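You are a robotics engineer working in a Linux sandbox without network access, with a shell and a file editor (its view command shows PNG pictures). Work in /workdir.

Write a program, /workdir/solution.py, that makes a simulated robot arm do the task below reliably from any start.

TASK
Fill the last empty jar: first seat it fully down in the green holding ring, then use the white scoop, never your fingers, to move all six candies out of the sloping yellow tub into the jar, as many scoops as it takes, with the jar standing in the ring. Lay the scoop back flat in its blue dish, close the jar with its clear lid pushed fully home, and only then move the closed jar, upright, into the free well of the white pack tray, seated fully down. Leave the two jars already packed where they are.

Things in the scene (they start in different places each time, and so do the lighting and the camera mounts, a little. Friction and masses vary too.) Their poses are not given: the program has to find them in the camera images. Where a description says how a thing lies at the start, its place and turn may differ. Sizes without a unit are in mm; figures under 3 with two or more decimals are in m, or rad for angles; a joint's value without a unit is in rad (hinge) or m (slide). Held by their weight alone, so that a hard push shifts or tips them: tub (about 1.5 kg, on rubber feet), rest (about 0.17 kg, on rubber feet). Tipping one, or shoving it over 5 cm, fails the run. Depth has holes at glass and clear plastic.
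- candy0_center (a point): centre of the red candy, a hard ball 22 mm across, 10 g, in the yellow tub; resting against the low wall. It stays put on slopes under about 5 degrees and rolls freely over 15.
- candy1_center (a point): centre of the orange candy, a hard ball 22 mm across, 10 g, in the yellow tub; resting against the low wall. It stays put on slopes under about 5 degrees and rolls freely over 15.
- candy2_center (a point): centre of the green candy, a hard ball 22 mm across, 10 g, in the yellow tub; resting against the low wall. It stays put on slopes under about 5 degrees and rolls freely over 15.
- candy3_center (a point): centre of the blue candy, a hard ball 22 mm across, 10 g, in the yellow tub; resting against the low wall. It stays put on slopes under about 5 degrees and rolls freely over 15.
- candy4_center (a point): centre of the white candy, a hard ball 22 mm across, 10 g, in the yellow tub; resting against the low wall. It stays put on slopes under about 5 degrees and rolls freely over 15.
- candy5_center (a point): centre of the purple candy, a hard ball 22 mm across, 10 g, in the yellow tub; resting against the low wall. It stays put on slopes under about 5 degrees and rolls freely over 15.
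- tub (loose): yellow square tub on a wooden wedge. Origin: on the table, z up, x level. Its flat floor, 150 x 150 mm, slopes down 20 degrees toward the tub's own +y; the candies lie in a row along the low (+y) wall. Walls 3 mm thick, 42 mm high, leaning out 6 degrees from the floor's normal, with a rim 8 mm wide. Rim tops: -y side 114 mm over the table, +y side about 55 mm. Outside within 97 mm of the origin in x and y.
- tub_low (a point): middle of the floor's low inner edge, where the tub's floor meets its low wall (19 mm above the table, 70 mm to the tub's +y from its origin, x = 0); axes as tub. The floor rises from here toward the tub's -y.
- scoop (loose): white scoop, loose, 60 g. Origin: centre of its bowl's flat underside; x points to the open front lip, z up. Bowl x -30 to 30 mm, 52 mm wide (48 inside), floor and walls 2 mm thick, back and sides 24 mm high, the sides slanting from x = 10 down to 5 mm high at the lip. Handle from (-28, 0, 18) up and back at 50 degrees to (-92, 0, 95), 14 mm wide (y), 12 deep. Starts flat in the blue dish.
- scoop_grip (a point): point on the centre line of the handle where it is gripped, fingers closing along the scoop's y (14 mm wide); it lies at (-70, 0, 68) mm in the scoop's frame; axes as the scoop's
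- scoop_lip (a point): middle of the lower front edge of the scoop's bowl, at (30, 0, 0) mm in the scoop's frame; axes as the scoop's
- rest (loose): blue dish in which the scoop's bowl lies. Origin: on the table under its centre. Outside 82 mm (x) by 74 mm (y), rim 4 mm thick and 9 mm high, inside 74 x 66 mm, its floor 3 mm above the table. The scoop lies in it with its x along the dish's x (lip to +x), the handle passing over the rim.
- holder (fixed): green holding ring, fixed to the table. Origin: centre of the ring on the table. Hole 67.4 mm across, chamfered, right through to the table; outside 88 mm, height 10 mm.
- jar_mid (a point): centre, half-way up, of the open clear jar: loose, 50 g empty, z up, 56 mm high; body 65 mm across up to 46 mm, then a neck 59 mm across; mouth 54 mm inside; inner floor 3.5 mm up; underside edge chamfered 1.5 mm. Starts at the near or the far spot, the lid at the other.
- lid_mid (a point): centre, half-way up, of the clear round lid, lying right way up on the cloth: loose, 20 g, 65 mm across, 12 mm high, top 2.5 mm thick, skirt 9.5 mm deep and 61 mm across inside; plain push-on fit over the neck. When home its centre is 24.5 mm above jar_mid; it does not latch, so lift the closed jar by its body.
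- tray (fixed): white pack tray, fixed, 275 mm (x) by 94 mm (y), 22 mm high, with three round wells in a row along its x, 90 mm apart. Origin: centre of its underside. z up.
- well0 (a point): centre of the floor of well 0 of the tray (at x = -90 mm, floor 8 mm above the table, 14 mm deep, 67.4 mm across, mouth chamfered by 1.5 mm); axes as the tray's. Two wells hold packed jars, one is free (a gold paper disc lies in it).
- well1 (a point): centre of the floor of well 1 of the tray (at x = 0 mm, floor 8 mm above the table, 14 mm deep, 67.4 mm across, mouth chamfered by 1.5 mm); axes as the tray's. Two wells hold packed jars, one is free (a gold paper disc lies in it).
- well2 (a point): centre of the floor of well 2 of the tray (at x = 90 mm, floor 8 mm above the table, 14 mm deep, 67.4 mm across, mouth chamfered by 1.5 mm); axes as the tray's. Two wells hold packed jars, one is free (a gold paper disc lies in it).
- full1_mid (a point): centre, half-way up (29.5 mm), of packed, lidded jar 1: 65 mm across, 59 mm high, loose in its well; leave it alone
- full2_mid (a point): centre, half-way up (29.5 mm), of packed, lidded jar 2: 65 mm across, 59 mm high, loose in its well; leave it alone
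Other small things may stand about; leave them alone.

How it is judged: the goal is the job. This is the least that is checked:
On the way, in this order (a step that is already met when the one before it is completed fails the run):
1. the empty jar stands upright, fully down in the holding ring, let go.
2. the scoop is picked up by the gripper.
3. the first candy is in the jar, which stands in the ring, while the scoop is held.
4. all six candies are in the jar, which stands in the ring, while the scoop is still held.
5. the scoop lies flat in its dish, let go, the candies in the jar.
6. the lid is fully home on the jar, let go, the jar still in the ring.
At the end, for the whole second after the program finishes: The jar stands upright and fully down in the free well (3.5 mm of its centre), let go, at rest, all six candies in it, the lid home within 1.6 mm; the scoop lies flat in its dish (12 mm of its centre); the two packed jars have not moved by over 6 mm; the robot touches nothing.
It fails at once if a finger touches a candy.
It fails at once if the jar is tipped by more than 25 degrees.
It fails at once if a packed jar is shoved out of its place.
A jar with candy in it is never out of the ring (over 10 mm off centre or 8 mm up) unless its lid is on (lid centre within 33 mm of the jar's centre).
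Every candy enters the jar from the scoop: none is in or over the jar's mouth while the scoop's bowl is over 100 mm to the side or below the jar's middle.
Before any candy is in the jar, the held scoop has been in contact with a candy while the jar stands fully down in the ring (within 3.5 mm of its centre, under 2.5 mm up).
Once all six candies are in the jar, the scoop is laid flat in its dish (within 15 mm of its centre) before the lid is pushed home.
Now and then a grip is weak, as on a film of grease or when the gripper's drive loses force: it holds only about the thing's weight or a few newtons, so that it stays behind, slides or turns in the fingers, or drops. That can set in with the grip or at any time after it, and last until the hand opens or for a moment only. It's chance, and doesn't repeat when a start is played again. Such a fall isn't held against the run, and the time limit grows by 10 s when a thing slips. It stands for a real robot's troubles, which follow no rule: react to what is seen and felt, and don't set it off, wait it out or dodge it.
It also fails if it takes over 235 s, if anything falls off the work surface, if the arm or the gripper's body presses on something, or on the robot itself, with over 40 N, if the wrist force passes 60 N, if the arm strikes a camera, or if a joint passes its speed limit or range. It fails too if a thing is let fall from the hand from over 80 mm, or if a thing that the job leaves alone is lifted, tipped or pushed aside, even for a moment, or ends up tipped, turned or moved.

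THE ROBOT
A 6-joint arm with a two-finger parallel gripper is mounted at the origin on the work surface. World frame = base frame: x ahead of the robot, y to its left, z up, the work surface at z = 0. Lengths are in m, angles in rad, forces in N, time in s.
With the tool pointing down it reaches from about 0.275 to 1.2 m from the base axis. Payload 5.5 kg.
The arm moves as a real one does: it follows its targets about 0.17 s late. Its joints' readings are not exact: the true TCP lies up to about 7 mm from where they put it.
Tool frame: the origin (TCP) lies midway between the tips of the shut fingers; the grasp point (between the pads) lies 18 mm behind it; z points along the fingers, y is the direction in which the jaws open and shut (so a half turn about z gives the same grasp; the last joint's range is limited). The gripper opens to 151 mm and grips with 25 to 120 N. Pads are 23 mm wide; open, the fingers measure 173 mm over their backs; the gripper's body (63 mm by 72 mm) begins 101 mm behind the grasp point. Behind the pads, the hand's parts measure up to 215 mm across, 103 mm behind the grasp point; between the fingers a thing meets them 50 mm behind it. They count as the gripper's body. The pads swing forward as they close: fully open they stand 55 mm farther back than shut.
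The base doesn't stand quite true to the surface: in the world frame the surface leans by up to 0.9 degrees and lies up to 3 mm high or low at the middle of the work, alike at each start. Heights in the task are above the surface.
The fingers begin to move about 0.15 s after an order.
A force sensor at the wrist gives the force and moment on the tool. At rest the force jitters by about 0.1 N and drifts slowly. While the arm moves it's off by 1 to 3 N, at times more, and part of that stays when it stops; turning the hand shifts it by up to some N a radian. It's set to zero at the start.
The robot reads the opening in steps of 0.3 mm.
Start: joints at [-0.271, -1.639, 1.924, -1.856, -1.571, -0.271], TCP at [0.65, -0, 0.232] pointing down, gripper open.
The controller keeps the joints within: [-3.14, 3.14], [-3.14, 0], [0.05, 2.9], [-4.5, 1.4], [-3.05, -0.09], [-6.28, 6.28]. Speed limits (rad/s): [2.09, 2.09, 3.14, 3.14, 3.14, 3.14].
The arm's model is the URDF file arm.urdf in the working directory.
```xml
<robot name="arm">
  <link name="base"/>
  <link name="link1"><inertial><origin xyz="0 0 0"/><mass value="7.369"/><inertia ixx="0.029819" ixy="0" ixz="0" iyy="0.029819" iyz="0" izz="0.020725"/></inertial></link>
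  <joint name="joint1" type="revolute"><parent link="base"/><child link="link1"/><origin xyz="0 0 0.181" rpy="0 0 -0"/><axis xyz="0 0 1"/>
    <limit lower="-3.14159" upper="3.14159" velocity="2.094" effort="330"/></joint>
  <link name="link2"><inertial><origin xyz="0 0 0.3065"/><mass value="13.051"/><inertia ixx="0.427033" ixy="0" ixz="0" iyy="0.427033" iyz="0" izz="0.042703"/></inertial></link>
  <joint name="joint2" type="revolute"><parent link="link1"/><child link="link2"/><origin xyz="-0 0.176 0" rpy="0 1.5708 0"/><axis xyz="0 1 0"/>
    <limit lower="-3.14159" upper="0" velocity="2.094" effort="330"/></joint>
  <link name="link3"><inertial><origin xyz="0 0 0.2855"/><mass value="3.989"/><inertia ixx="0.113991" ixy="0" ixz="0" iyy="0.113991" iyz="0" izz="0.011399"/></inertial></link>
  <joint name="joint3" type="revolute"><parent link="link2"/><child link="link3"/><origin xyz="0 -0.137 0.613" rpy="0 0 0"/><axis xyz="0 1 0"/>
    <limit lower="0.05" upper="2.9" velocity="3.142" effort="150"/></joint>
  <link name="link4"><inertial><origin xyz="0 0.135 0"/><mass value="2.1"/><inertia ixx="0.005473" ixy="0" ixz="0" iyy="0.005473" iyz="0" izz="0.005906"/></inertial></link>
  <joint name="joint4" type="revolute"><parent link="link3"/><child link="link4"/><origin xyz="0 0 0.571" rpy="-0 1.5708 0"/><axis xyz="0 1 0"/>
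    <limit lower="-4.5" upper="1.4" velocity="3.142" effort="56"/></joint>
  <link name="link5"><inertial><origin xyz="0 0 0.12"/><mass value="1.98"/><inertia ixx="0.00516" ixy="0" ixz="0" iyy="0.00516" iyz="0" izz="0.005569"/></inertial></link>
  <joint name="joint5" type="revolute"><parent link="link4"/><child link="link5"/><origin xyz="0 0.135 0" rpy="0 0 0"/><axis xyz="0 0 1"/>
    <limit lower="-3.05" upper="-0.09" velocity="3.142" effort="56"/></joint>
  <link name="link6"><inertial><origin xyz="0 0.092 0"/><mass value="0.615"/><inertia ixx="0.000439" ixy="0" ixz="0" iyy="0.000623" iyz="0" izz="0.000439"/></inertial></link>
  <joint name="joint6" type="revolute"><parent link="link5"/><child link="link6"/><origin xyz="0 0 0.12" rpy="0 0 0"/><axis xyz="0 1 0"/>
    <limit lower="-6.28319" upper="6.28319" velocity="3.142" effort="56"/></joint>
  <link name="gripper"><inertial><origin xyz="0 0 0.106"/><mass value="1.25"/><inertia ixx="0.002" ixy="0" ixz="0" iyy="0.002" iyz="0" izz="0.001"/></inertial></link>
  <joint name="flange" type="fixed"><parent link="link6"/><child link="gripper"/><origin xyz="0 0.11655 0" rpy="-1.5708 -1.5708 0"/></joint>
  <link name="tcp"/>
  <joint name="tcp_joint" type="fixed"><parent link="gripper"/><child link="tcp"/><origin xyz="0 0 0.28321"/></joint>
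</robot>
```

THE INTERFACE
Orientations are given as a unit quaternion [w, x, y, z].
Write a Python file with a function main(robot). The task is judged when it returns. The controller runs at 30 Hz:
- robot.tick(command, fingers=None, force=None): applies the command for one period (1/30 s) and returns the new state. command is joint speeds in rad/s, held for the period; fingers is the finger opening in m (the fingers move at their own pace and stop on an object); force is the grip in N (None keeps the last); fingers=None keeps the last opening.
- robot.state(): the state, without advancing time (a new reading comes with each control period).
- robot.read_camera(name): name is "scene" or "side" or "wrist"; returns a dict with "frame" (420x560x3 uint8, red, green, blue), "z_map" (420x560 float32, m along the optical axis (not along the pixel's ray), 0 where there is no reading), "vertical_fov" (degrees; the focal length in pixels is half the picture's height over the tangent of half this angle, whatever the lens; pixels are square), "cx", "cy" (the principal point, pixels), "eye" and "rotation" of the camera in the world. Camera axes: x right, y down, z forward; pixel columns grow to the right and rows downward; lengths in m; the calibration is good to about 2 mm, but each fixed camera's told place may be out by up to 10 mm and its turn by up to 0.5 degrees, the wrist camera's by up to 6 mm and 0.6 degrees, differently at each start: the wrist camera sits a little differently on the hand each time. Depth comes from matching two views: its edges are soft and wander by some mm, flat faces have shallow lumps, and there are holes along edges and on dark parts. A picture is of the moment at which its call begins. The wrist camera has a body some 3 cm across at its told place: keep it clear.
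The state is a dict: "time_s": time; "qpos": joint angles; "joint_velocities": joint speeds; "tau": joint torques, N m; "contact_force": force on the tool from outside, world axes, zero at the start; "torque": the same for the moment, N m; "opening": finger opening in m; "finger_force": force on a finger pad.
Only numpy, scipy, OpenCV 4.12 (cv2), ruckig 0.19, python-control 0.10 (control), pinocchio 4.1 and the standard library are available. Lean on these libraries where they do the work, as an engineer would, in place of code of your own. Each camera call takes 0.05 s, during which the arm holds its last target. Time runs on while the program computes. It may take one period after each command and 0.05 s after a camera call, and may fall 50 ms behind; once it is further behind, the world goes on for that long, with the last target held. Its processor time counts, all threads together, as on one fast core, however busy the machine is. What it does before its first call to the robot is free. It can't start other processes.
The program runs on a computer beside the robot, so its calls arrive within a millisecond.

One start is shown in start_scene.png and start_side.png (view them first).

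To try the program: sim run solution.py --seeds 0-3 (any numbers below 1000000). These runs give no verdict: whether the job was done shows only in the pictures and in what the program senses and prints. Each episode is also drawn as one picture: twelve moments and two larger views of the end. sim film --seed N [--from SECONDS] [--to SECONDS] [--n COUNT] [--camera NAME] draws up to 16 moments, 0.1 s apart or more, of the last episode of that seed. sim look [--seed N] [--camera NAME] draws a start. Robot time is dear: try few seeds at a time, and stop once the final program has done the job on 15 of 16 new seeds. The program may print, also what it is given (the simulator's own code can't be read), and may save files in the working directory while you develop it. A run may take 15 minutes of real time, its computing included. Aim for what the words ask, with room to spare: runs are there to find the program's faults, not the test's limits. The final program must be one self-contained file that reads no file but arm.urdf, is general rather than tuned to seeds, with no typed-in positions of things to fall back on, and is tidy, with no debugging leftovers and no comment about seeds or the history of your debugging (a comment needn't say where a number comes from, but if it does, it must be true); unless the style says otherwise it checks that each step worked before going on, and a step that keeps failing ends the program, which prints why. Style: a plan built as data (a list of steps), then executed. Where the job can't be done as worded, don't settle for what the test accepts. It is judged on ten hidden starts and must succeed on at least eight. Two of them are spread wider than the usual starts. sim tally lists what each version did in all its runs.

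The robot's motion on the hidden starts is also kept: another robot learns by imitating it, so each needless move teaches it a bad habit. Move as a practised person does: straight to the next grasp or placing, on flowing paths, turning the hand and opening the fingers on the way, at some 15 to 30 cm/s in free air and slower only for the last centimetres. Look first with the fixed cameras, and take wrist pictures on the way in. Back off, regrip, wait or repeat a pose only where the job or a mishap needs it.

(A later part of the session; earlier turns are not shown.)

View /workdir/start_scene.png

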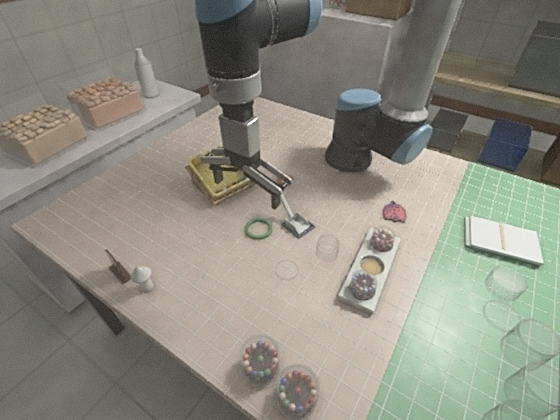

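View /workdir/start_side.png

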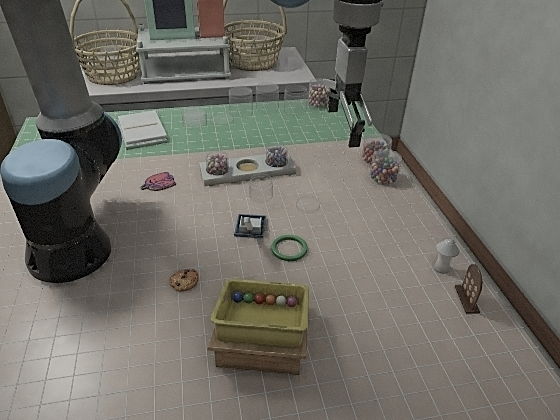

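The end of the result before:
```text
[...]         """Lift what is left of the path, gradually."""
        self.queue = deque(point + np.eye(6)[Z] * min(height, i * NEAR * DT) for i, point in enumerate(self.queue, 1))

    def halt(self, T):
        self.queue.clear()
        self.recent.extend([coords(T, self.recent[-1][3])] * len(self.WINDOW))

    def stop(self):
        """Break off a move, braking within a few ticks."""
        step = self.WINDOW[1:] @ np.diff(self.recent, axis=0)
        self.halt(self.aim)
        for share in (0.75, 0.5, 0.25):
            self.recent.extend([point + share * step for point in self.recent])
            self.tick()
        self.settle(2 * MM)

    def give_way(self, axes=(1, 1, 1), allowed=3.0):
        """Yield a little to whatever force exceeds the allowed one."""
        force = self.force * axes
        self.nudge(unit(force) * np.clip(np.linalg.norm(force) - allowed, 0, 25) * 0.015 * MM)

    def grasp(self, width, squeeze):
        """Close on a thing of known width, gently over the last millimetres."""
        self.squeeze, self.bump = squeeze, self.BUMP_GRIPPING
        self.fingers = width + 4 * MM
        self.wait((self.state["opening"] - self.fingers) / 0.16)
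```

```bash
cd /workdir && sed -n 384,447p solution.py; echo ......; sed -n 755,1130p solution.py
```

```bash
cd /workdir && sed -n 1131,1500p solution.py; python3 dev/sum.py 104 117 130 116
```

View /workdir/pics/c.png

```text
    span = int(np.clip(reach * view.focal / np.linalg.norm(points.mean(0) - view.eye), 1, 30)) + 3
    steps = np.arange(-span, span + 0.1, 0.5)
    profile = view.sample(getattr(view, shape.cue), pixels[:, None] + steps[:, None] * outward[:, None], np.nan, 1)
    fall, steps = np.nan_to_num(profile[:, :-4] - profile[:, 4:]), steps[2:-2]
    best = np.argmax(fall * (1 - 0.6 * abs(steps) / span), axis=1)
    peak = fall[np.arange(len(best)), best]
    weight = np.maximum(fall - 0.4 * peak[:, None], 1e-9) * (abs(steps - steps[best, None]) < 2.1)
    edge = pixels + outward * (weight @ steps / weight.sum(1))[:, None]
    normals = unit(np.cross(view.rays(edge + along), view.rays(edge)))
    return points, normals, np.where(peak > 0.05, np.sum(normals * (view.eye - points), 1), 1.0)


def surface_errors(view, shape, T):
    """Face points turned to the camera, and their normals and distances to the measured surface."""
    points, normals = moved(T, shape.faces[:, :3]), shape.faces[:, 3:] @ T[:3, :3].T
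    pixels = np.round(view.project(points))
    offset = view.eye + view.rays(pixels) * view.sample(view.depth, pixels)[:, None] - points
    errors = np.where(np.linalg.norm(offset, axis=1) < 0.04, np.sum(normals * offset, 1), 1.0)
    shown = np.sum(normals * unit(view.eye - points), 1) > 0.25
    return points[shown], normals[shown], errors[shown]


X, Y, Z, ROLL, PITCH, YAW = range(6)
ANY_WAY = (X, Y, Z, ROLL, PITCH, YAW)


def match(view, shape, T, free, reach=0.015):
    """Refine the pose T of a shape along its own free axes by robust point-to-plane least squares."""
    free = list(free)
    grain = np.linalg.norm(T[:3, 3] - view.eye) / view.focal
    for gate in np.r_[np.geomspace(max(1.5 * reach, 2 * grain), 2 * grain, 6), 2 * grain, 2 * grain]:
        parts = [outline_errors(view, shape, T, gate)]
        if shape.faces is not None:
            parts.append(surface_errors(view, shape, T))
        points, normals, errors = (np.concatenate(column) for column in zip(*parts))
        points, normals = moved(inv(T), points), normals @ T[:3, :3]
        J = np.c_[normals, np.cross(points, normals)][:, free]
        weighted = J.T * np.maximum(1 - (errors / gate) ** 2, 0) ** 2
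        damping = np.diag(np.repeat([0.3, 3e-4], 3)[free])
        twist = np.zeros(6)
        twist[free] = np.linalg.solve(weighted @ J + damping, weighted @ errors)
        T = T @ pin.exp6(twist).homogeneous
    found = [np.sum(abs(part[2]) < 1.2 * grain) / max(len(part[2]), 1) for part in parts]
    return Match(T, found[0], found[-1])


def told_camera(shot):
    return pin.SE3(pin.Quaternion(*map(float, shot["rotation"])).matrix(), np.array(shot["eye"])).homogeneous


def agree(views, shape, guess, free, height=0.0, reach=0.02):
    """Match a standing thing in several views: their weighted mean pose, and the summed shares."""
    fits = [match(view, shape, view.standing(guess, height), free, reach) for view in views]
    weights = [fit.outline ** 4 / np.linalg.norm(view.eye - guess[:3, 3]) ** 3 + 1e-9
               for view, fit in zip(views, fits)]
    mean = np.average([coords(fit.pose, heading(guess)) for fit in fits], axis=0, weights=weights)
    return Match(pose(*mean), sum(fit.outline ** 2 for fit in fits), sum(fit.surface ** 2 for fit in fits))


def distinct(poses, spacing=0.025):
    kept = []
    for T in poses:
        if all(apart(T, other) > spacing for other in kept):
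            kept.append(T)
......

    def grasp(self, width, squeeze):
        """Close on a thing of known width, gently over the last millimetres."""
        self.squeeze, self.bump = squeeze, self.BUMP_GRIPPING
        self.fingers = width + 4 * MM
        self.wait((self.state["opening"] - self.fingers) / 0.16)
        for _ in range(45):
            self.fingers = max(self.fingers - 1.5 * MM, 0.0)
            self.tick()
            if not self.grip_weak or self.state["opening"] < width - 6 * MM:
                break
        if abs(self.state["opening"] - width) > 6 * MM:
            raise StepFailed("the fingers did not close on it")
        self.fingers, self.held_width = max(width - 0.02, 0.0), width

    def open(self, opening):
        self.fingers, self.held_width = opening, None
        for _ in range(45):
            if abs(self.state["opening"] - opening) < 5 * MM:
                self.bump = self.BUMP_OPEN
                return
            self.tick()
        raise StepFailed("the fingers do not open")

    def press_home(self, goal, in_hand, push, depth=0.0, sense=0):
        """Lower the hand by feel until it pushes; say whether that was at the goal's height.

        The thing enters its place at depth over the goal. If it catches, the wrist moment shows on which side of
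        its base, and it is slid toward that side (sense 1) or away from it (-1).
        With sense 0 the first push ends the move.
        """
        while self.aim[2, 3] - self.front[2, 3] > 2 * MM:
            self.tick()
        self.tare()
        wary = caught = 0
        while caught < 60:
            left, load = self.aim[2, 3] - goal[2, 3], self.force[2]
            if left < (-0.3 if self.grip_weak else -2.5) * MM or (load > push and (left < 2.6 * MM or not sense)):
                return left < 2.6 * MM
            entered = left < depth - 4 * MM and not self.grip_doubtful
            speed = np.clip(8 * (left - 0.5 * MM), 0.004, 0.03 if entered else 0.012)
            wary = 8 if load > 2.5 else wary - 1
            if wary > 0:
                speed, caught = 0.003 * np.clip(1 - load / 9, -3, 1), caught + 1
            self.nudge(-(goal @ in_hand)[:3, Z] * speed * DT)
            if load > 5 and sense:
                moment = self.moment - np.cross(goal[:3, :3] @ (in_hand[:3, 3] - SENSOR), self.force)
                self.nudge(sense * unit(np.array([-moment[1], moment[0], 0])) * 0.003 * DT)
            self.give_way(axes=(1, 1, 0), allowed=8.0)
            self.tick()
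        return False


# ---------------------------------------------------------------- the job

class Grasp(NamedTuple):
    hand: np.ndarray  # the hand's pose in the thing's frame
    width: float
    opening: float
    squeeze: float
    depth: float      # how far the hand must rise for the open fingers to clear the thing


def round_grasp(tips, top):
    """From above, on a thing 65 mm across, with the finger tips at a height over its base."""
    return Grasp(pose(z=tips - pad_rise(0.063)), 0.065, 0.085, 30.0, top - tips)


GRASPS = {
    "jar": round_grasp(0.021, 0.059),
    "lid": round_grasp(0.0025, 0.012),
    "scoop": Grasp(GRIP @ pose(z=-0.016), 0.014, 0.036, 80.0, 0.052),
}


class Fit(NamedTuple):
    """How a thing goes into a place."""
    landmark: tuple   # arguments of Job.locate that find the place
    look_from: float  # height over the seat on the way down to which it is sighted
    depth: float      # height over the seat at which thing and place first meet
    push: float       # force that counts as home
    sense: int        # see Arm.press_home
    play: float       # how far off centre a seated thing may seem


FITS = {
    "ring": Fit((RING, (X, Y), 0.4), 0.022, RING_TOP, 2.5, -1, 2.5 * MM),
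    "dish": Fit((DISH, (X, Y, YAW), 0.35), 0.03, 0.002, 1.5, 0, 8 * MM),
    "jar": Fit((SEATED_JAR, (X, Y), 0.3), 0.04, JAR_TOP - LID_HOME, 5.0, 1, 2 * MM),
    "well": Fit((DISC, (X, Y), 0.27, WELL_FLOOR), 0.036, WELL_DEPTH, 2.5, -1, 2.8 * MM),
}
ROOM = 0.02  # the clearance wanted in free moves
SHAFT = np.outer(np.arange(0, 0.11, 0.012), np.eye(6)[Z])  # steps straight up, in coords
CANDIES = 6
LANE_LIMIT = 46.5 * MM


def around(T):
    """A pose, and six more in a circle round it."""
    return [T] + [pose(*offset) @ T for offset in circle(18, 0, 6)]


def fallen_scoop_grasp(scoop):
    """A hand pose on the handle that is steep enough both now and once the scoop is turned flat again."""
    up, R = np.array([0.0, 0, 1]), scoop[:3, :3]
    sides = R[:, 1], np.cross(R[:, 1], R @ UP_HANDLE)
    y = min(sides, key=lambda side: abs(side[2]))
    x = unit(np.cross(y, (1 if y is sides[1] else 2) * up + R[:, 2]))
    if x @ (R[:, 0] + 2 * R[:, 2] * (y is sides[1])) < 0:
        x, y = -x, -y
    hand = scoop @ GRIP
    hand[:3, :3] = np.c_[x, y, np.cross(x, y)]
    if max(tilt(hand), tilt(inv(scoop) @ hand)) > 65 * DEG:
        raise Hopeless("the scoop has fallen so that the hand cannot turn it over")
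    return hand @ pose(z=-0.012)


def choose_lane(across):
    """Where across the tub to drive the scoop, so that it takes two candies and its sides hit none."""
    across = np.sort(across)
    options = []
    for first, count in product(range(len(across)), (1, 2)):
        taken = across[first:first + count]
        lane = np.clip(taken.mean(), -LANE_LIMIT, LANE_LIMIT)
        others = np.delete(across, slice(first, first + count))
        pinch = np.r_[abs(taken - lane) - 13 * MM, 37 * MM - abs(others - lane)].clip(0) / (6 * MM)
        options.append((np.sum(pinch ** 2) - 2 * len(taken) + first % 2, lane))
    return min(options)[1]


class Job:
    """What is known of the scene, and the actions and checks that the plan is made of."""

    def __init__(self, robot):
        self.robot = robot
        self.arm = Arm(robot)
        self.at = {}            # poses of the things, by name
        self.shapes = {"jar": JAR, "lid": LID, "scoop": SCOOP}
        self.held = None        # name of the thing in the hand
        self.in_hand = None     # its pose in the hand frame
        self.misses = 0         # how often it has failed to go home with this grip
        self.heightened = False
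        self.strayed = None     # name of a thing that a mishap has left lying
        self.way_out = None     # pose to which the hand rises before it may travel
        self.mount = None       # the wrist camera's pose in the hand frame
        self.soundings = []     # the work surface under the TCP in each wrist picture
        self.fixed = {}         # corrections to the fixed cameras' told poses
        self.clutter = np.empty((0, 3))
        self.spare = None       # a free spot for setting things down
        self.in_tub = np.linspace(-0.059, 0.059, CANDIES)
        self.poured = 0

    # ---- pictures

    def look(self):
        """A wrist picture.

        The joint readings misjudge the hand's tilt a little. That shows as a difference between the slope of
        the surface within each picture and its slope from picture to picture, and is taken out.
        """
        hand = self.arm.pose
        view = View(self.robot.read_camera("wrist"), hand @ self.mount)
        self.soundings.append(view.standing(hand))
        spots = np.array(self.soundings)
        steps = np.diff(spots[:, :3, 3], axis=0)
        climbs = np.sum(steps * (spots[1:, :3, 2] + spots[:-1, :3, 2]) / 2, axis=1)
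        slope = np.linalg.solve(steps[:, :2].T @ steps[:, :2] + 0.005 * np.eye(2), steps[:, :2].T @ climbs)
        return view.shift(pose(*hand[:3, 3], pitch=-slope[0], roll=slope[1]) @ pose(*-hand[:3, 3]))

    def hand_in(self, view):
        return view.camera @ inv(self.mount)

    def look_around(self):
        shots = {name: self.robot.read_camera(name) for name in self.fixed}
        return [View(shot, self.fixed[name] @ told_camera(shot)) for name, shot in shots.items()] + [self.look()]

    def survey(self):
        """Calibrate the wrist camera on the open hand, tie the fixed cameras to it and find everything."""
        shots = {name: self.robot.read_camera(name) for name in ("scene", "side", "wrist")}
        views = [View(shot, told_camera(shot)) for shot in shots.values()]
        hand, wrist = self.arm.pose, views[-1]
        seen = best_of([match(wrist, OPEN_HAND, hand, ANY_WAY, 0.008)], "hand", 0.7)
        self.mount = inv(seen) @ wrist.camera
        wrist.camera = hand @ self.mount
        self.soundings = [wrist.standing(hand)]
        for view in views[:2]:
            view.shift(wrist.ground @ inv(view.ground))
        at = self.at
        at["ring"] = find_ring(views)
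        for name, view in zip(shots, views[:2]):
            fit = match(view, RING, at["ring"], (X, Y), 0.025)
            if fit.outline > 0.5:
                view.shift(at["ring"] @ inv(fit.pose))
            self.fixed[name] = view.camera @ inv(told_camera(shots[name]))
        at["tub"] = find_tub(views)
        dish = find_dish(views)
        at["dish"] = max((dish @ pose(yaw=k * np.pi / 2) for k in range(4)), key=lambda T: handle_support(views, T))
        at["scoop"] = raised(at["dish"], DISH_FLOOR)
        at.update(find_tray(views))
        middle = pose(*(at["ring"] + at["tray"])[:3, 3] / 2)
        at["jar"] = self.spare = find_clear(views, JAR, "jar", middle, self.packed())
        at["lid"] = find_clear(views, LID, "lid", middle, self.packed() + [at["jar"]])
        self.clutter = find_clutter(views[:2], self.obstacles())

    def refine(self, view, shape, starts, free, enough=1.0):
        """The best match from several starts; the search ends at the first that scores enough."""
        best = None
        for start in starts:
            self.arm.keep_moving()
            fit = match(view, shape, start, free, 0.012)
            best = fit if best is None or fit.score > best.score else best
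            if best.score > enough:
                break
        return best

    def locate(self, view, name, shape, free, least, height=0.0):
        """Update the pose of a thing that stands upright, about where it is expected."""
        fit = self.refine(view, shape, around(view.standing(self.at[name], height)), free, least + 0.06)
        if fit.score < least:
            raise StepFailed(f"the {name} is not where it was expected")
        self.at[name] = fit.pose
        return fit.pose

    def sight(self, view, name):
        """Update the pose of the jar, the lid or the scoop, which a mishap may have left askew."""
        shape, guess = self.shapes[name], self.at[name]
        if name == "lid" and apart(guess, self.at["jar"]) < 0.015:
            fit = self.refine(view, CLOSED_JAR, [view.standing(guess)], (X, Y))
            fit = fit._replace(pose=fit.pose @ pose(z=LID_HOME))
        else:
            floor = max(height * (apart(guess, self.at[place]) < 0.02)
                        for place, height in (("dish", DISH_FLOOR), ("well", WELL_FLOOR)))
            flat = view.standing(guess, floor)
            free, enough = ((X, Y, YAW), 0.66) if name == "scoop" else ((X, Y), 0.75)
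            fit = self.refine(view, shape, around(flat), free, enough)
            if fit.score < enough:
                starts = around(guess) + [raised(fit.pose, height) for height in (0, 0.01, 0.022)]
                askew = self.refine(view, shape, starts, free + (Z, ROLL, PITCH), enough + 0.1)
                fit = askew if askew.score > fit.score + 0.1 else fit
        if fit.score < (0.45 if name == "scoop" else 0.6):
            raise StepFailed(f"the {name} is not where it was expected")
        self.at[name] = fit.pose

    def sight_held(self, view):
        """Update the held thing's pose in the hand, searching widely if it has slid or turned."""
        arm, hand, name = self.arm, self.hand_in(view), self.held

        def slipped(way, pitches):
            pad = pose(z=0.016)
            return [hand @ pad @ pose(pitch=pitch * DEG) @ inv(pad) @ self.in_hand @ pose(*way * length)
                    for length in (0, 0.012, 0.024) for pitch in pitches]

        if name == "scoop":
            fit = self.refine(view, SCOOP, [hand @ self.in_hand], ANY_WAY)
            if fit.score < 0.62:
                wide = self.refine(view, SCOOP, slipped(-UP_HANDLE, range(-12, 73, 12)), (X, Z, PITCH), 0.75)
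                fit = wide if wide.score > fit.score else fit
        else:
            shape = pinched(self.shapes[name], arm.state["opening"])
            fit = self.refine(view, shape, [hand @ self.in_hand], (X,))
            wide = self.refine(view, shape, slipped(-np.eye(3)[Z], (0, -15, 15)), (X, Z, PITCH), 0.75)
            if wide.score > fit.score + (0.02 if arm.grip_doubtful else 0.06):
                fit = wide
            elif name == "jar":
                fit = fit._replace(pose=self.refine(view, JAR_BODY, [fit.pose], (X,)).pose)
        if fit.score < 0.6 and self.shapes[name] is CLOSED_JAR:
            lid = self.refine(view, LID, [hand @ self.in_hand @ pose(z=LID_HOME)], (X, Z))
            if lid.score > 0.7:
                self.held, self.in_hand, self.shapes["jar"] = "lid", inv(hand) @ lid.pose, JAR
                self.at["lid"] = self.spare
                raise Slipped("the lid came away without the jar")
        if fit.score < (0.35 if name == "scoop" else 0.55):
            if arm.state["finger_force"] < 0.1:
                arm.held_width = None
            raise Slipped(f"the {name} is not to be made out in the fingers")
        self.in_hand, arm.grip_doubtful = inv(hand) @ fit.pose, arm.grip_weak

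    # ---- free moves

    def obstacles(self, *ignored):
        return KDTree(np.vstack([self.clutter] + [moved(T, BULK[name]) for name, T in self.at.items()
                                                  if name in BULK and name not in (self.held, *ignored)]))

    def roomy_yaw(self, hand, wanted, *ignored):
        """The hand pose turned as close to the wanted yaw as leaves the open fingers room."""
        things, bulk = self.obstacles(*ignored), hand_bulk(GRASPS["jar"].opening)
        bulk = np.vstack([bulk, bulk + (0, 0, 0.03)])
        options = []
        for turn in sorted(np.arange(-90, 91, 15) * DEG, key=abs):
            T = facing(hand, wanted + turn)
            room = things.query(moved(T, bulk), distance_upper_bound=0.018)[0].min()
            if np.isinf(room):
                return T
            options.append((room - abs(turn) * MM, T))
        return max(options, key=lambda option: option[0])[1]

    def room_gauge(self):
        """A function that gives the room round the hand and its load, up to ROOM, at each of some coords."""
        things = self.obstacles()
        if self.held:
            bulk = np.vstack([hand_bulk(GRASPS[self.held].width), moved(self.in_hand, BULK[self.held])])
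        else:
            bulk = np.vstack([hand_bulk(GRASPS[name].opening) for name in ("jar", "scoop")])

        def room(points):
            swept = np.array([moved(pose(*point), bulk) for point in points])
            return things.query(swept, distance_upper_bound=ROOM)[0].min(1).clip(0, ROOM)

        return room

    def shy(self, hand):
        """The hand pose, moved aside a little if a held jar or lid would graze something straight above it."""
        if self.held not in ("jar", "lid"):
            return hand
        room, options = self.room_gauge(), []
        for offset in np.vstack([(0, 0, 0), turned((7, 0), (14, 0), count=8)]):
            T = pose(*offset) @ hand
            options.append((room(coords(T) + SHAFT[1:]).min(), T))
            if options[-1][0] > 0.014:
                break
        return max(options, key=lambda option: option[0])[1]

    def arc_to(self, goal, arrival=NEAR, arch=0.12):
        """Vias that rise out of the last place, arch over whatever is in the way and come down on the goal."""
        start, self.way_out = self.arm.front if self.way_out is None else self.way_out, None
        first = coords(self.shy(start), self.arm.recent[-1][3])
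        ends, room = np.array([first, coords(goal, first[3])]), self.room_gauge()
        tight = np.array([room(end + SHAFT).min() for end in ends])
        rises, options = np.zeros(2), []
        for _ in range(16):
            controls = np.repeat(ends, 2, axis=0)
            controls[:, Z] += np.repeat(rises, 2)
            controls[1:3, Z] = np.maximum(controls[1:3, Z], controls[:, Z].mean() + arch * apart(start, goal))
            points = BPoly(controls[:, None], (0, 1))(np.linspace(0, 1, 21))
            from_ends = np.linalg.norm(points[:, None, :2] - ends[:, :2], axis=2)
            lack = np.min(tight + 0.25 * from_ends, axis=1).clip(0, ROOM) - 2 * MM - room(points)
            options.append((max(lack.max(), 0) + 0.01 * rises.sum(), points))
            if lack.max() <= 0:
                break
            rises += 0.02 * (from_ends[lack.argmax(), ::-1] + MM) / (from_ends[lack.argmax()].max() + MM)
            self.arm.keep_moving()
        points = np.vstack([ends[0], min(options, key=lambda option: option[0])[1], ends[1]])
        run = np.r_[0, np.cumsum(np.linalg.norm(np.diff(points[:, :3], axis=0), axis=1))]
        run, total = (run + np.r_[0, run[:-1]]) / 2, run[-1]
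        speeds = np.sqrt(np.minimum(LIFT ** 2 + 2.0 * run, arrival ** 2 + 1.2 * (total - run))).clip(0, FAST)
        leaving = SLOW if apart(start, pose(*first)) > MM else NEAR if self.held else LIFT
        return [(start, leaving), *zip((pose(*point) for point in points), speeds)]

    def approach(self, hover, each=None):
        """Travel to a pose from above, and take a wrist picture while still coming down to it."""
        self.arm.follow(*self.arc_to(raised(hover, 0.022)), (hover, NEAR), leave=1, each=each)
        return self.look()

    def withdraw(self):
        self.arm.follow((raised(self.way_out, 0.04), LIFT))
        self.arm.settle()

    # ---- picking and placing

    def hand_on(self, name):
        """The hand pose for gripping a thing as it lies."""
        T, grasp = self.at[name], GRASPS[name]
        hand = fallen_scoop_grasp(T) if name == "scoop" and tilt(T) > 32 * DEG else T @ grasp.hand
        tips = np.vstack([hand_bulk(grasp.width - 2 * MM), hand_bulk(grasp.opening)])
        if name == "scoop":
            things = self.obstacles("scoop")
            hand = max((pose(*T[:3, :3] @ UP_HANDLE * shift) @ hand for shift in (0, 0.01, 0.02, 0.03)),
                       key=lambda option: min(things.query(moved(option, tips))[0].min(), 0.009))
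        return raised(hand, max(2 * MM - moved(inv(self.soundings[-1]) @ hand, tips)[:, 2].min(), 0))

    def pick(self, name, place):
        """Take hold of a thing, the hand turned half-way to what suits the place that it goes to."""
        if self.held == name:
            return
        arm, grasp, start = self.arm, GRASPS[name], self.arm.front
        clear = 0.0 if self.way_out is None else np.linalg.norm((self.way_out - start)[:3, 3])
```

```text

        def shape_fingers():
            if np.linalg.norm((arm.aim - start)[:3, 3]) >= clear:
                arm.fingers = grasp.opening

        if name != "scoop":
            self.at[name] = facing(self.at[name], heading(start))
        offset = coords(inv(start) @ self.hand_on(name))
        between_fingers = np.all(abs(offset) < (0.02, 0.006, 0.04, 8 * DEG, 60 * DEG, 8 * DEG))
        vias = []
        if not between_fingers:
            if name != "scoop":
                wanted = heading(start) + wrap(heading(self.seat(place)) - heading(start)) / 2
                hand = self.roomy_yaw(self.hand_on(name), wanted, name)
                self.at[name] = facing(self.at[name], heading(hand))
            view = self.approach(self.hand_on(name) @ pose(z=grasp.depth + 0.012), shape_fingers)
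            if tilt(self.at[name]) < 32 * DEG:
                self.sight(view, name)
            vias = [(self.hand_on(name) @ pose(z=grasp.depth), NEAR)]
        arm.open(grasp.opening)
        goal = self.hand_on(name)
        if name == self.strayed:
            arm.follow(*vias, (goal, 0.02), each=arm.give_way)
        else:
            arm.follow(*vias, (goal, SLOW if name == "lid" else NEAR))
        arm.settle(3 * MM)
        arm.grasp(grasp.width, grasp.squeeze)
        self.held, self.in_hand = name, inv(arm.front) @ self.at[name]
        self.strayed, self.misses = None, 0
        self.rise_first(0.02)

    def rise_first(self, height):
        """Make the next move begin by rising; from inside the tub, by drawing the scoop back and up."""
        self.way_out = raised(self.arm.front, height)
        if (lip := self.lip_in_tub()) is not None:
            self.way_out = self.lip_at(self.at["tub"] @ FLOOR, -0.045, lip[Y], 0.055, 4 * DEG)

    def barely_lifted(self):
        return np.linalg.norm((self.arm.aim @ self.in_hand - self.at[self.held])[:3, 3]) < 0.012

    def mind_grip(self):
        """Break off when the grip goes weak; a jar or lid that is well on its way is carried on, a little higher."""
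        if self.arm.grip_weak and (self.held == "scoop" or self.barely_lifted()):
            raise Slipped(f"the grip on the {self.held} is weak")
        if self.arm.grip_doubtful and not self.heightened:
            self.arm.heighten(0.02)
        self.heightened = self.arm.grip_doubtful

    def seat(self, place):
        """The pose in which a thing rests in a place, turned as suits the hand."""
        now, hand = heading(self.arm.front), GRASPS["jar"].hand
        if place == "dish":
            return self.at["dish"] @ pose(z=DISH_FLOOR)
        if place == "well":
            along = wrap(2 * heading(self.at["tray"])) / 2
            return facing(self.at["well"], np.clip(now, along - 20 * DEG, along + 20 * DEG))
        if place == "ring":
            wanted = now + wrap(heading(self.at["scoop"]) - now) / 2
            return self.roomy_yaw(self.at["ring"] @ hand, wanted, "jar", "ring") @ inv(hand)
        roomy = self.roomy_yaw(self.at["jar"] @ hand, heading(self.seat("well")), "jar", "lid", "ring")
        return roomy @ inv(hand) @ pose(z=LID_HOME)

    def put(self, name, place):
        """Carry the held thing to a place, lower it in by sight and feel, let go, and look at it."""
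        arm, fit, seat = self.arm, FITS[place], self.seat(place)
        view = self.approach(self.shy(raised(seat @ inv(self.in_hand), fit.look_from)), self.mind_grip)
        self.sight_held(view)
        self.at[place] = facing(self.at[place], heading(seat))
        relative = inv(self.at[place]) @ seat
        seat = self.locate(view, place, *fit.landmark) @ relative
        goal = seat @ inv(self.in_hand)
        arm.follow(*[(seat @ pose(z=fit.depth + gap) @ inv(self.in_hand), speed)
                     for gap, speed in ((0.009, NEAR), (0.003, SLOW))],
                   each=None if arm.grip_weak else lambda: arm.grip_weak and arm.stop())
        if not arm.press_home(goal, self.in_hand, fit.push, fit.depth, fit.sense):
            self.misses += 1
            raise StepFailed(f"the {name} does not go home")
        self.let_go()
        self.sight(self.look(), name)

    def let_go(self):
        grasp = GRASPS[self.held]
        self.at[self.held], self.held = self.arm.pose @ self.in_hand, None
        self.arm.open(grasp.opening)
        self.rise_first(grasp.depth + 3 * MM)

    def is_seated(self, name, place):
        offset = inv(self.seat(place)) @ self.at[name]
        return (self.held is None and np.hypot(*offset[:2, 3]) < FITS[place].play and abs(offset[2, 3]) < 3 * MM
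                and tilt(offset) < 3 * DEG)

    def join_lid(self):
        """From here on the jar and its lid are one thing."""
        self.shapes["jar"] = CLOSED_JAR
        self.at.pop("lid", None)

    # ---- scooping

    def lip_at(self, frame, ahead, across, up, pitch):
        """The hand pose that puts the scoop's lip at a place in a frame, nose down by pitch."""
        return frame @ pose(ahead, across, up, pitch=pitch) @ inv(self.in_hand @ LIP)

    def lip_in_tub(self):
        """The coords of the held scoop's lip over the tub's floor, or None if it is not at work there."""
        if self.held != "scoop":
            return None
        lip = coords(inv(self.at["tub"] @ FLOOR) @ self.arm.aim @ self.in_hand @ LIP)
        inside = -0.09 < lip[X] < 0.01 and abs(lip[Y]) < 0.055 and lip[Z] < 0.065
        return lip if inside and max(abs(lip[[3, 5]])) < 12 * DEG else None

    def scoop_askew(self):
        """Whether the hand is too far from its place on the handle to be sure of clearing the tub."""
        shift = inv(self.in_hand @ GRASPS["scoop"].hand)
        harmless = UP_HANDLE * np.clip(shift[:3, 3] @ UP_HANDLE, 0, 0.015)
        return turn_size(shift) > 9 * DEG or np.linalg.norm(shift[:3, 3] - harmless) > 0.01

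    def fill(self):
        for _ in range(CANDIES + 2):
            if self.poured >= CANDIES:
                return
            self.scoop_up()
            self.pour()
        raise Hopeless("the scoop keeps coming up empty")

    def scoop_up(self):
        """Drive the scoop down the tub's floor under the candies, and tip it back up the low wall."""
        arm, floor = self.arm, self.at["tub"] @ FLOOR
        if not self.scoop_askew():
            lane = np.clip(choose_lane(self.in_tub), -0.042, 0.042) if len(self.in_tub) else 0.0
            arm.follow(*self.arc_to(self.lip_at(floor, -0.058, lane, 0.062, 4 * DEG)),
                       (self.lip_at(floor, -0.052, lane, 0.04, 4 * DEG), NEAR), leave=2, each=self.mind_grip)
            view = self.look()
            self.sight_held(view)
        if self.scoop_askew():
            raise Slipped("the scoop sits askew in the fingers")
        floor = self.locate(view, "tub", TUB, ANY_WAY, 0.5) @ FLOOR
        self.in_tub = find_candies(view, floor, (-0.045, -0.001), (-0.073, 0.073))[:, Y]
        if not len(self.in_tub):
            raise Hopeless(f"the tub is empty, but only {self.poured} candies went into the jar")
        lane = choose_lane(self.in_tub)

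        def feel():
            self.mind_grip()
            arm.give_way()

        arm.follow((self.lip_at(floor, -0.047, lane, 0.024, 4 * DEG), NEAR),
                   (self.lip_at(floor, -0.038, lane, 0.005, 4 * DEG), NEAR),
                   (self.lip_at(floor, -0.027, lane, 0.0004, 3 * DEG), SLOW), each=self.mind_grip)
        arm.tare()
        climb = [(self.lip_at(floor, up * MM * WALL_LEAN - 0.0012, lane, up * MM, pitch * DEG), 0.06)
                 for up, pitch in ((4, 0), (13, -7), (23, -14), (33, -21), (43, -27), (54, -31))]
        arm.follow((self.lip_at(floor, -0.005, lane, 0.0004, 3 * DEG), SLOW),
                   (self.lip_at(floor, -0.001, lane, 0.0004, 3 * DEG), 0.02), *climb, leave=1, each=feel)
        self.in_tub = self.in_tub[abs(self.in_tub - lane) > 0.025]
        self.way_out = self.lip_at(floor, 0.004, lane, 0.082, -33 * DEG)

    def pour(self):
        """Carry the scoop to the jar's mouth, count the candies in it, tip them in and see that they went."""
        arm = self.arm
        self.at["jar"] = facing(self.at["jar"], heading(self.at["tub"]))
        arm.follow(*self.arc_to(self.lip_at(self.at["jar"], -0.022, 0, 0.09, -10 * DEG), 0.08, 0.05), leave=1,
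                   each=lambda: self.lip_in_tub() is None or self.mind_grip())
        view = self.look()
        self.sight_held(view)
        load = self.count_load(view)
        if not load:
            return
        jar = self.locate(view, "jar", JAR_IN_RING, (X, Y), 0.35)
        self.poured += load
        for up, pitch, speed in ((22, -5, 0.07), (12, 1, 0.06), (5, 7, 0.05), (3.5, 13, SLOW), (3, 19, SLOW)):
            arm.follow((self.lip_at(jar, -0.014, 0, JAR_TOP + up * MM, pitch * DEG), speed), leave=1, each=arm.give_way)
            if arm.grip_doubtful and not arm.grip_weak:
                self.sight_held(self.look())
        for pitch in (26, 38):
            arm.follow((self.lip_at(jar, -0.014, 0, JAR_TOP + 3 * MM, pitch * DEG), SLOW), each=arm.give_way)
            arm.settle(2 * MM)
            arm.wait(0.1)
            view = self.look()
            if not self.count_load(view):
                break
        else:
            raise Hopeless("candies stick in the scoop")
        if count_spilt(view, jar, self.obstacles()):
            raise Hopeless("a candy has fallen on the table, where the scoop cannot get under it")
        self.rise_first(0.012)

    def count_load(self, view):
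        floor = self.hand_in(view) @ self.in_hand @ pose(z=0.002)
        return len(find_candies(view, floor, (-0.025, 0.036), (-0.0205, 0.0205)))

    # ---- mishaps

    def recover(self, name, failure):
        """Get to where the step can start again: the thing held well, or lying in a known place."""
        arm = self.arm
        if self.held and isinstance(failure, Slipped) and self.barely_lifted():
            self.held = None
        elif self.held and arm.held_width is None:
            self.at[self.held], self.held = arm.pose @ self.in_hand, None
        if not self.held:
            arm.fingers, arm.held_width = GRASPS[name].opening, None
        arm.stop()
        if not self.held:
            arm.open(GRASPS[name].opening)
        elif self.held != name:
            self.refit_lid()
        elif name == "scoop":
            with suppress(Slipped):
                self.sight_held(self.look())
            if arm.held_width is None:
                raise Slipped("it slipped out of the fingers")
            if arm.grip_weak or self.scoop_askew():
                self.lay_scoop_down()
        elif isinstance(failure, Slipped) or self.misses > 1:
            self.set_aside()
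        if self.held:
            self.rise_first(0.02)
        else:
            self.seek(name)

    def refit_lid(self):
        """Put back a lid that stayed in the fingers when the jar slid away under it."""
        self.search("jar")
        self.put("lid", "jar")
        if not self.is_seated("lid", "jar"):
            raise Hopeless("the lid came off and did not go back on")
        self.join_lid()

    def set_aside(self):
        """Put a jar or lid that may hang lower than thought down on the free spot, by feel."""
        goal = facing(self.spare, heading(self.arm.front)) @ inv(self.in_hand)
        self.rise_first(0.03)
        self.arm.follow(*self.arc_to(raised(goal, 0.045)), (raised(goal, 0.035), SLOW))
        self.arm.press_home(raised(goal, 2 * MM), self.in_hand, 3.0)
        self.let_go()

    def lay_scoop_down(self):
        """Set the scoop's lip down, in the tub if it is there or else in the dish, lay it flat and let go."""
        arm, lip = self.arm, self.lip_in_tub()
        rest = self.seat("dish") @ LIP
        if lip is not None:
            rest = self.at["tub"] @ FLOOR @ pose(*np.clip(lip[:2], (-0.035, -LANE_LIMIT), (-0.002, LANE_LIMIT)))
        elif arm.grip_weak:
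            if apart(arm.front @ self.in_hand @ LIP, rest) > 0.05:
                dangling = rest @ pose(-0.05, 0, 0.18, pitch=15 * DEG)
                self.rise_first(max(dangling[2, 3] - arm.front[2, 3], 0))
                arm.follow(*self.arc_to(dangling))
            for height in (0.025, 0.008):
                arm.settle(3 * MM)
                self.sight_held(self.look())
                arm.follow((self.lying(rest, self.scoop_pitch(rest), height), NEAR))
        else:
            self.rise_first(0.03)
            self.sight_held(self.approach(self.lying(rest, 0, 0.03)))
        path = [self.lying(rest, pitch) for pitch in np.linspace(self.scoop_pitch(rest), 0, 8)]
        arm.follow((raised(path[0], 0.003), 0.06), *[(T, SLOW) for T in path], each=arm.give_way)
        arm.settle(MM)
        self.let_go()

    def scoop_pitch(self, frame):
        x, _, z = (inv(frame) @ self.arm.front @ self.in_hand)[:3, 0]
        return np.arctan2(-z, x)

    def lying(self, frame, pitch, height=0.5 * MM):
        """The hand pose that has the scoop's lip over a frame's origin and its lowest edge at a height."""
        return self.lip_at(frame, 0, 0, height + 0.062 * max(-np.sin(pitch), 0), pitch)

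    def packed(self):
        return [self.at["packed1"], self.at["packed2"]]

    def seek(self, name):
        """Find a thing again: where it was left, or wherever it has fallen, if need be from higher up."""
        self.strayed = name
        self.rise_first(GRASPS[name].depth + 3 * MM)
        with suppress(StepFailed):
            return self.sight(self.look(), name)
        if name != "scoop":
            with suppress(StepFailed):
                return self.search(name)
        above = pose(*self.at[name][:2, 3], 0.21, heading(self.arm.front))
        for back in (0.08, 0.2):
            self.arm.follow(*self.arc_to(above @ pose(-back)))
            self.arm.settle(2 * MM)
            with suppress(StepFailed):
                return self.search(name)
        raise Hopeless(f"the {name} has fallen over or out of sight")

    def search(self, name):
        if name == "scoop":
            view = self.look()
            self.at[name] = find_scoop(view, self.hand_in(view), self.obstacles("scoop", "dish", "tub", "ring", "lid"))
        else:
            others = [self.at[other] for other in {"jar", "lid"} & set(self.at) - {name, self.held}]
            self.at[name] = find_clear(self.look_around(), self.shapes[name], name, self.at[name],
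                                       self.packed() + others)


# ---------------------------------------------------------------- the plan

class Step(NamedTuple):
    title: str
    thing: str | None  # what the step handles
    place: str | None  # where that must be seated when the step is over
    actions: list      # (method of Job, arguments...), run in order; each raises if it did not work
    tries: int = 6


PLAN = [
    Step("find the things", None, None, [(Job.survey,)], tries=3),
    Step("seat the jar in the ring", "jar", "ring", [(Job.pick, "jar", "ring"), (Job.put, "jar", "ring")]),
    Step("scoop the candies into the jar", "scoop", None, [(Job.pick, "scoop", "dish"), (Job.fill,)], tries=10),
    Step("lay the scoop in its dish", "scoop", "dish", [(Job.pick, "scoop", "dish"), (Job.put, "scoop", "dish")]),
    Step("close the jar", "lid", "jar", [(Job.pick, "lid", "jar"), (Job.put, "lid", "jar")]),
    Step("pack the jar", "jar", "well", [(Job.join_lid,), (Job.pick, "jar", "well"), (Job.put, "jar", "well")]),
    Step("withdraw", None, None, [(Job.withdraw,)], tries=1),
]


def execute(job, step):
    failure = None
    for _ in range(step.tries):
        try:
            if failure and step.thing:
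                job.recover(step.thing, failure)
                if step.place and job.is_seated(step.thing, step.place):
                    return
            for action, *arguments in step.actions:
                action(job, *arguments)
            if step.place and not job.is_seated(step.thing, step.place):
                raise StepFailed(f"the {step.thing} is not seated")
            return
        except StepFailed as error:
            failure = error
            print(f"{step.title}: {failure}")
    raise Hopeless(f"no success in {step.tries} tries; the last time, {failure}")


def main(robot):
    job = Job(robot)
    for step in PLAN:
        try:
            execute(job, step)
        except Hopeless as reason:
            print(f"Stopped at '{step.title}': {reason}")
            return
    print("The jar is filled, closed and packed.")
== seed 104 T 46.8 Fmax 19 at 3.2 weak [] gaps []
  press [(1.2, [0.0, 0.0, 0.5]), (0.9, [-0.0, 0.0, -0.3]), (1.3, [0.1, -0.1, 0.4]), (1.3, [-0.1, 0.0, 0.4])]
  pitch [-0.0, 0.7, 0.5, 2.1, 1.8, 2.9, 3.0, 3.8, 0.0, 0.0] x [0.4, 0.3, -0.1]
   JAR:[100,100] None:[99,99,91,91,84,83] JAR_BODY:[100,100] RING:[91] SCOOP:[89,74,51,47,48,50,14,11,14,11,11,18] TUB:[85,75,77] JAR_IN_RING:[69,59,79] DISH:[63] LID:[100] SEATED_JAR:[50] CLOSED_JAR:[100,84] DISC:[48]
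== seed 117 T 46.4 Fmax 15 at 37.3 weak [] gaps []
  press [(1.2, [-0.0, 0.0, 0.5]), (0.9, [-0.0, 0.0, -0.4]), (1.2, [0.1, -0.0, 0.4]), (1.4, [-0.1, -0.0, 0.3])]
  pitch [-0.0, 0.9, 0.6, 1.4, 1.6, 3.1, 2.9, 3.5, -0.0, -0.0] x [0.2, 0.2, 0.1]
   JAR:[100,100] None:[99,99,89,88,94,94] JAR_BODY:[99,99] RING:[95] SCOOP:[89,86,82,71,80,71,79,72,83,86] TUB:[88,75,75] JAR_IN_RING:[66,66,94] DISH:[89] LID:[100] SEATED_JAR:[53] CLOSED_JAR:[99,100] DISC:[37]
== seed 130 T 46.1 Fmax 17 at 3.5 weak [] gaps []
  press [(1.2, [0.0, 0.0, 0.6]), (0.9, [-0.0, -0.0, -0.1]), (1.3, [0.1, -0.1, 0.2]), (1.3, [-0.2, 0.0, 0.5])]
  pitch [0.0, -0.3, -0.3, 0.4, 0.3, 0.9, 0.8, 1.2, 0.0, 0.0] x [-0.0, 0.3, 0.1]
   JAR:[100,100] None:[99,100,88,88,86,86] JAR_BODY:[100,99] RING:[95] SCOOP:[94,84,81,86,79,86,79,87,89] TUB:[85,85,86] JAR_IN_RING:[100,100,100] DISH:[59] LID:[100] SEATED_JAR:[52] CLOSED_JAR:[100,85] DISC:[49]
== seed 116 T 46.1 Fmax 16 at 35.9 weak [] gaps []
  press [(1.2, [0.0, -0.0, 0.5]), (0.8, [-0.0, 0.0, -0.0]), (1.3, [0.1, -0.1, 0.4]), (1.4, [-0.1, -0.0, 0.2])]
  pitch [0.0, -0.0, -0.1, 0.4, 0.5, 1.2, 1.1, 1.5, -0.0, 0.0] x [-0.0, 0.7, 0.7]
   JAR:[100,100] None:[97,97,91,92,86,85] JAR_BODY:[97,97] RING:[90] SCOOP:[89,85,78,84,77,84,77,87,86] TUB:[84,59,73] JAR_IN_RING:[84,84,83] DISH:[56] LID:[100] SEATED_JAR:[55] CLOSED_JAR:[100,84] DISC:[42]
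```

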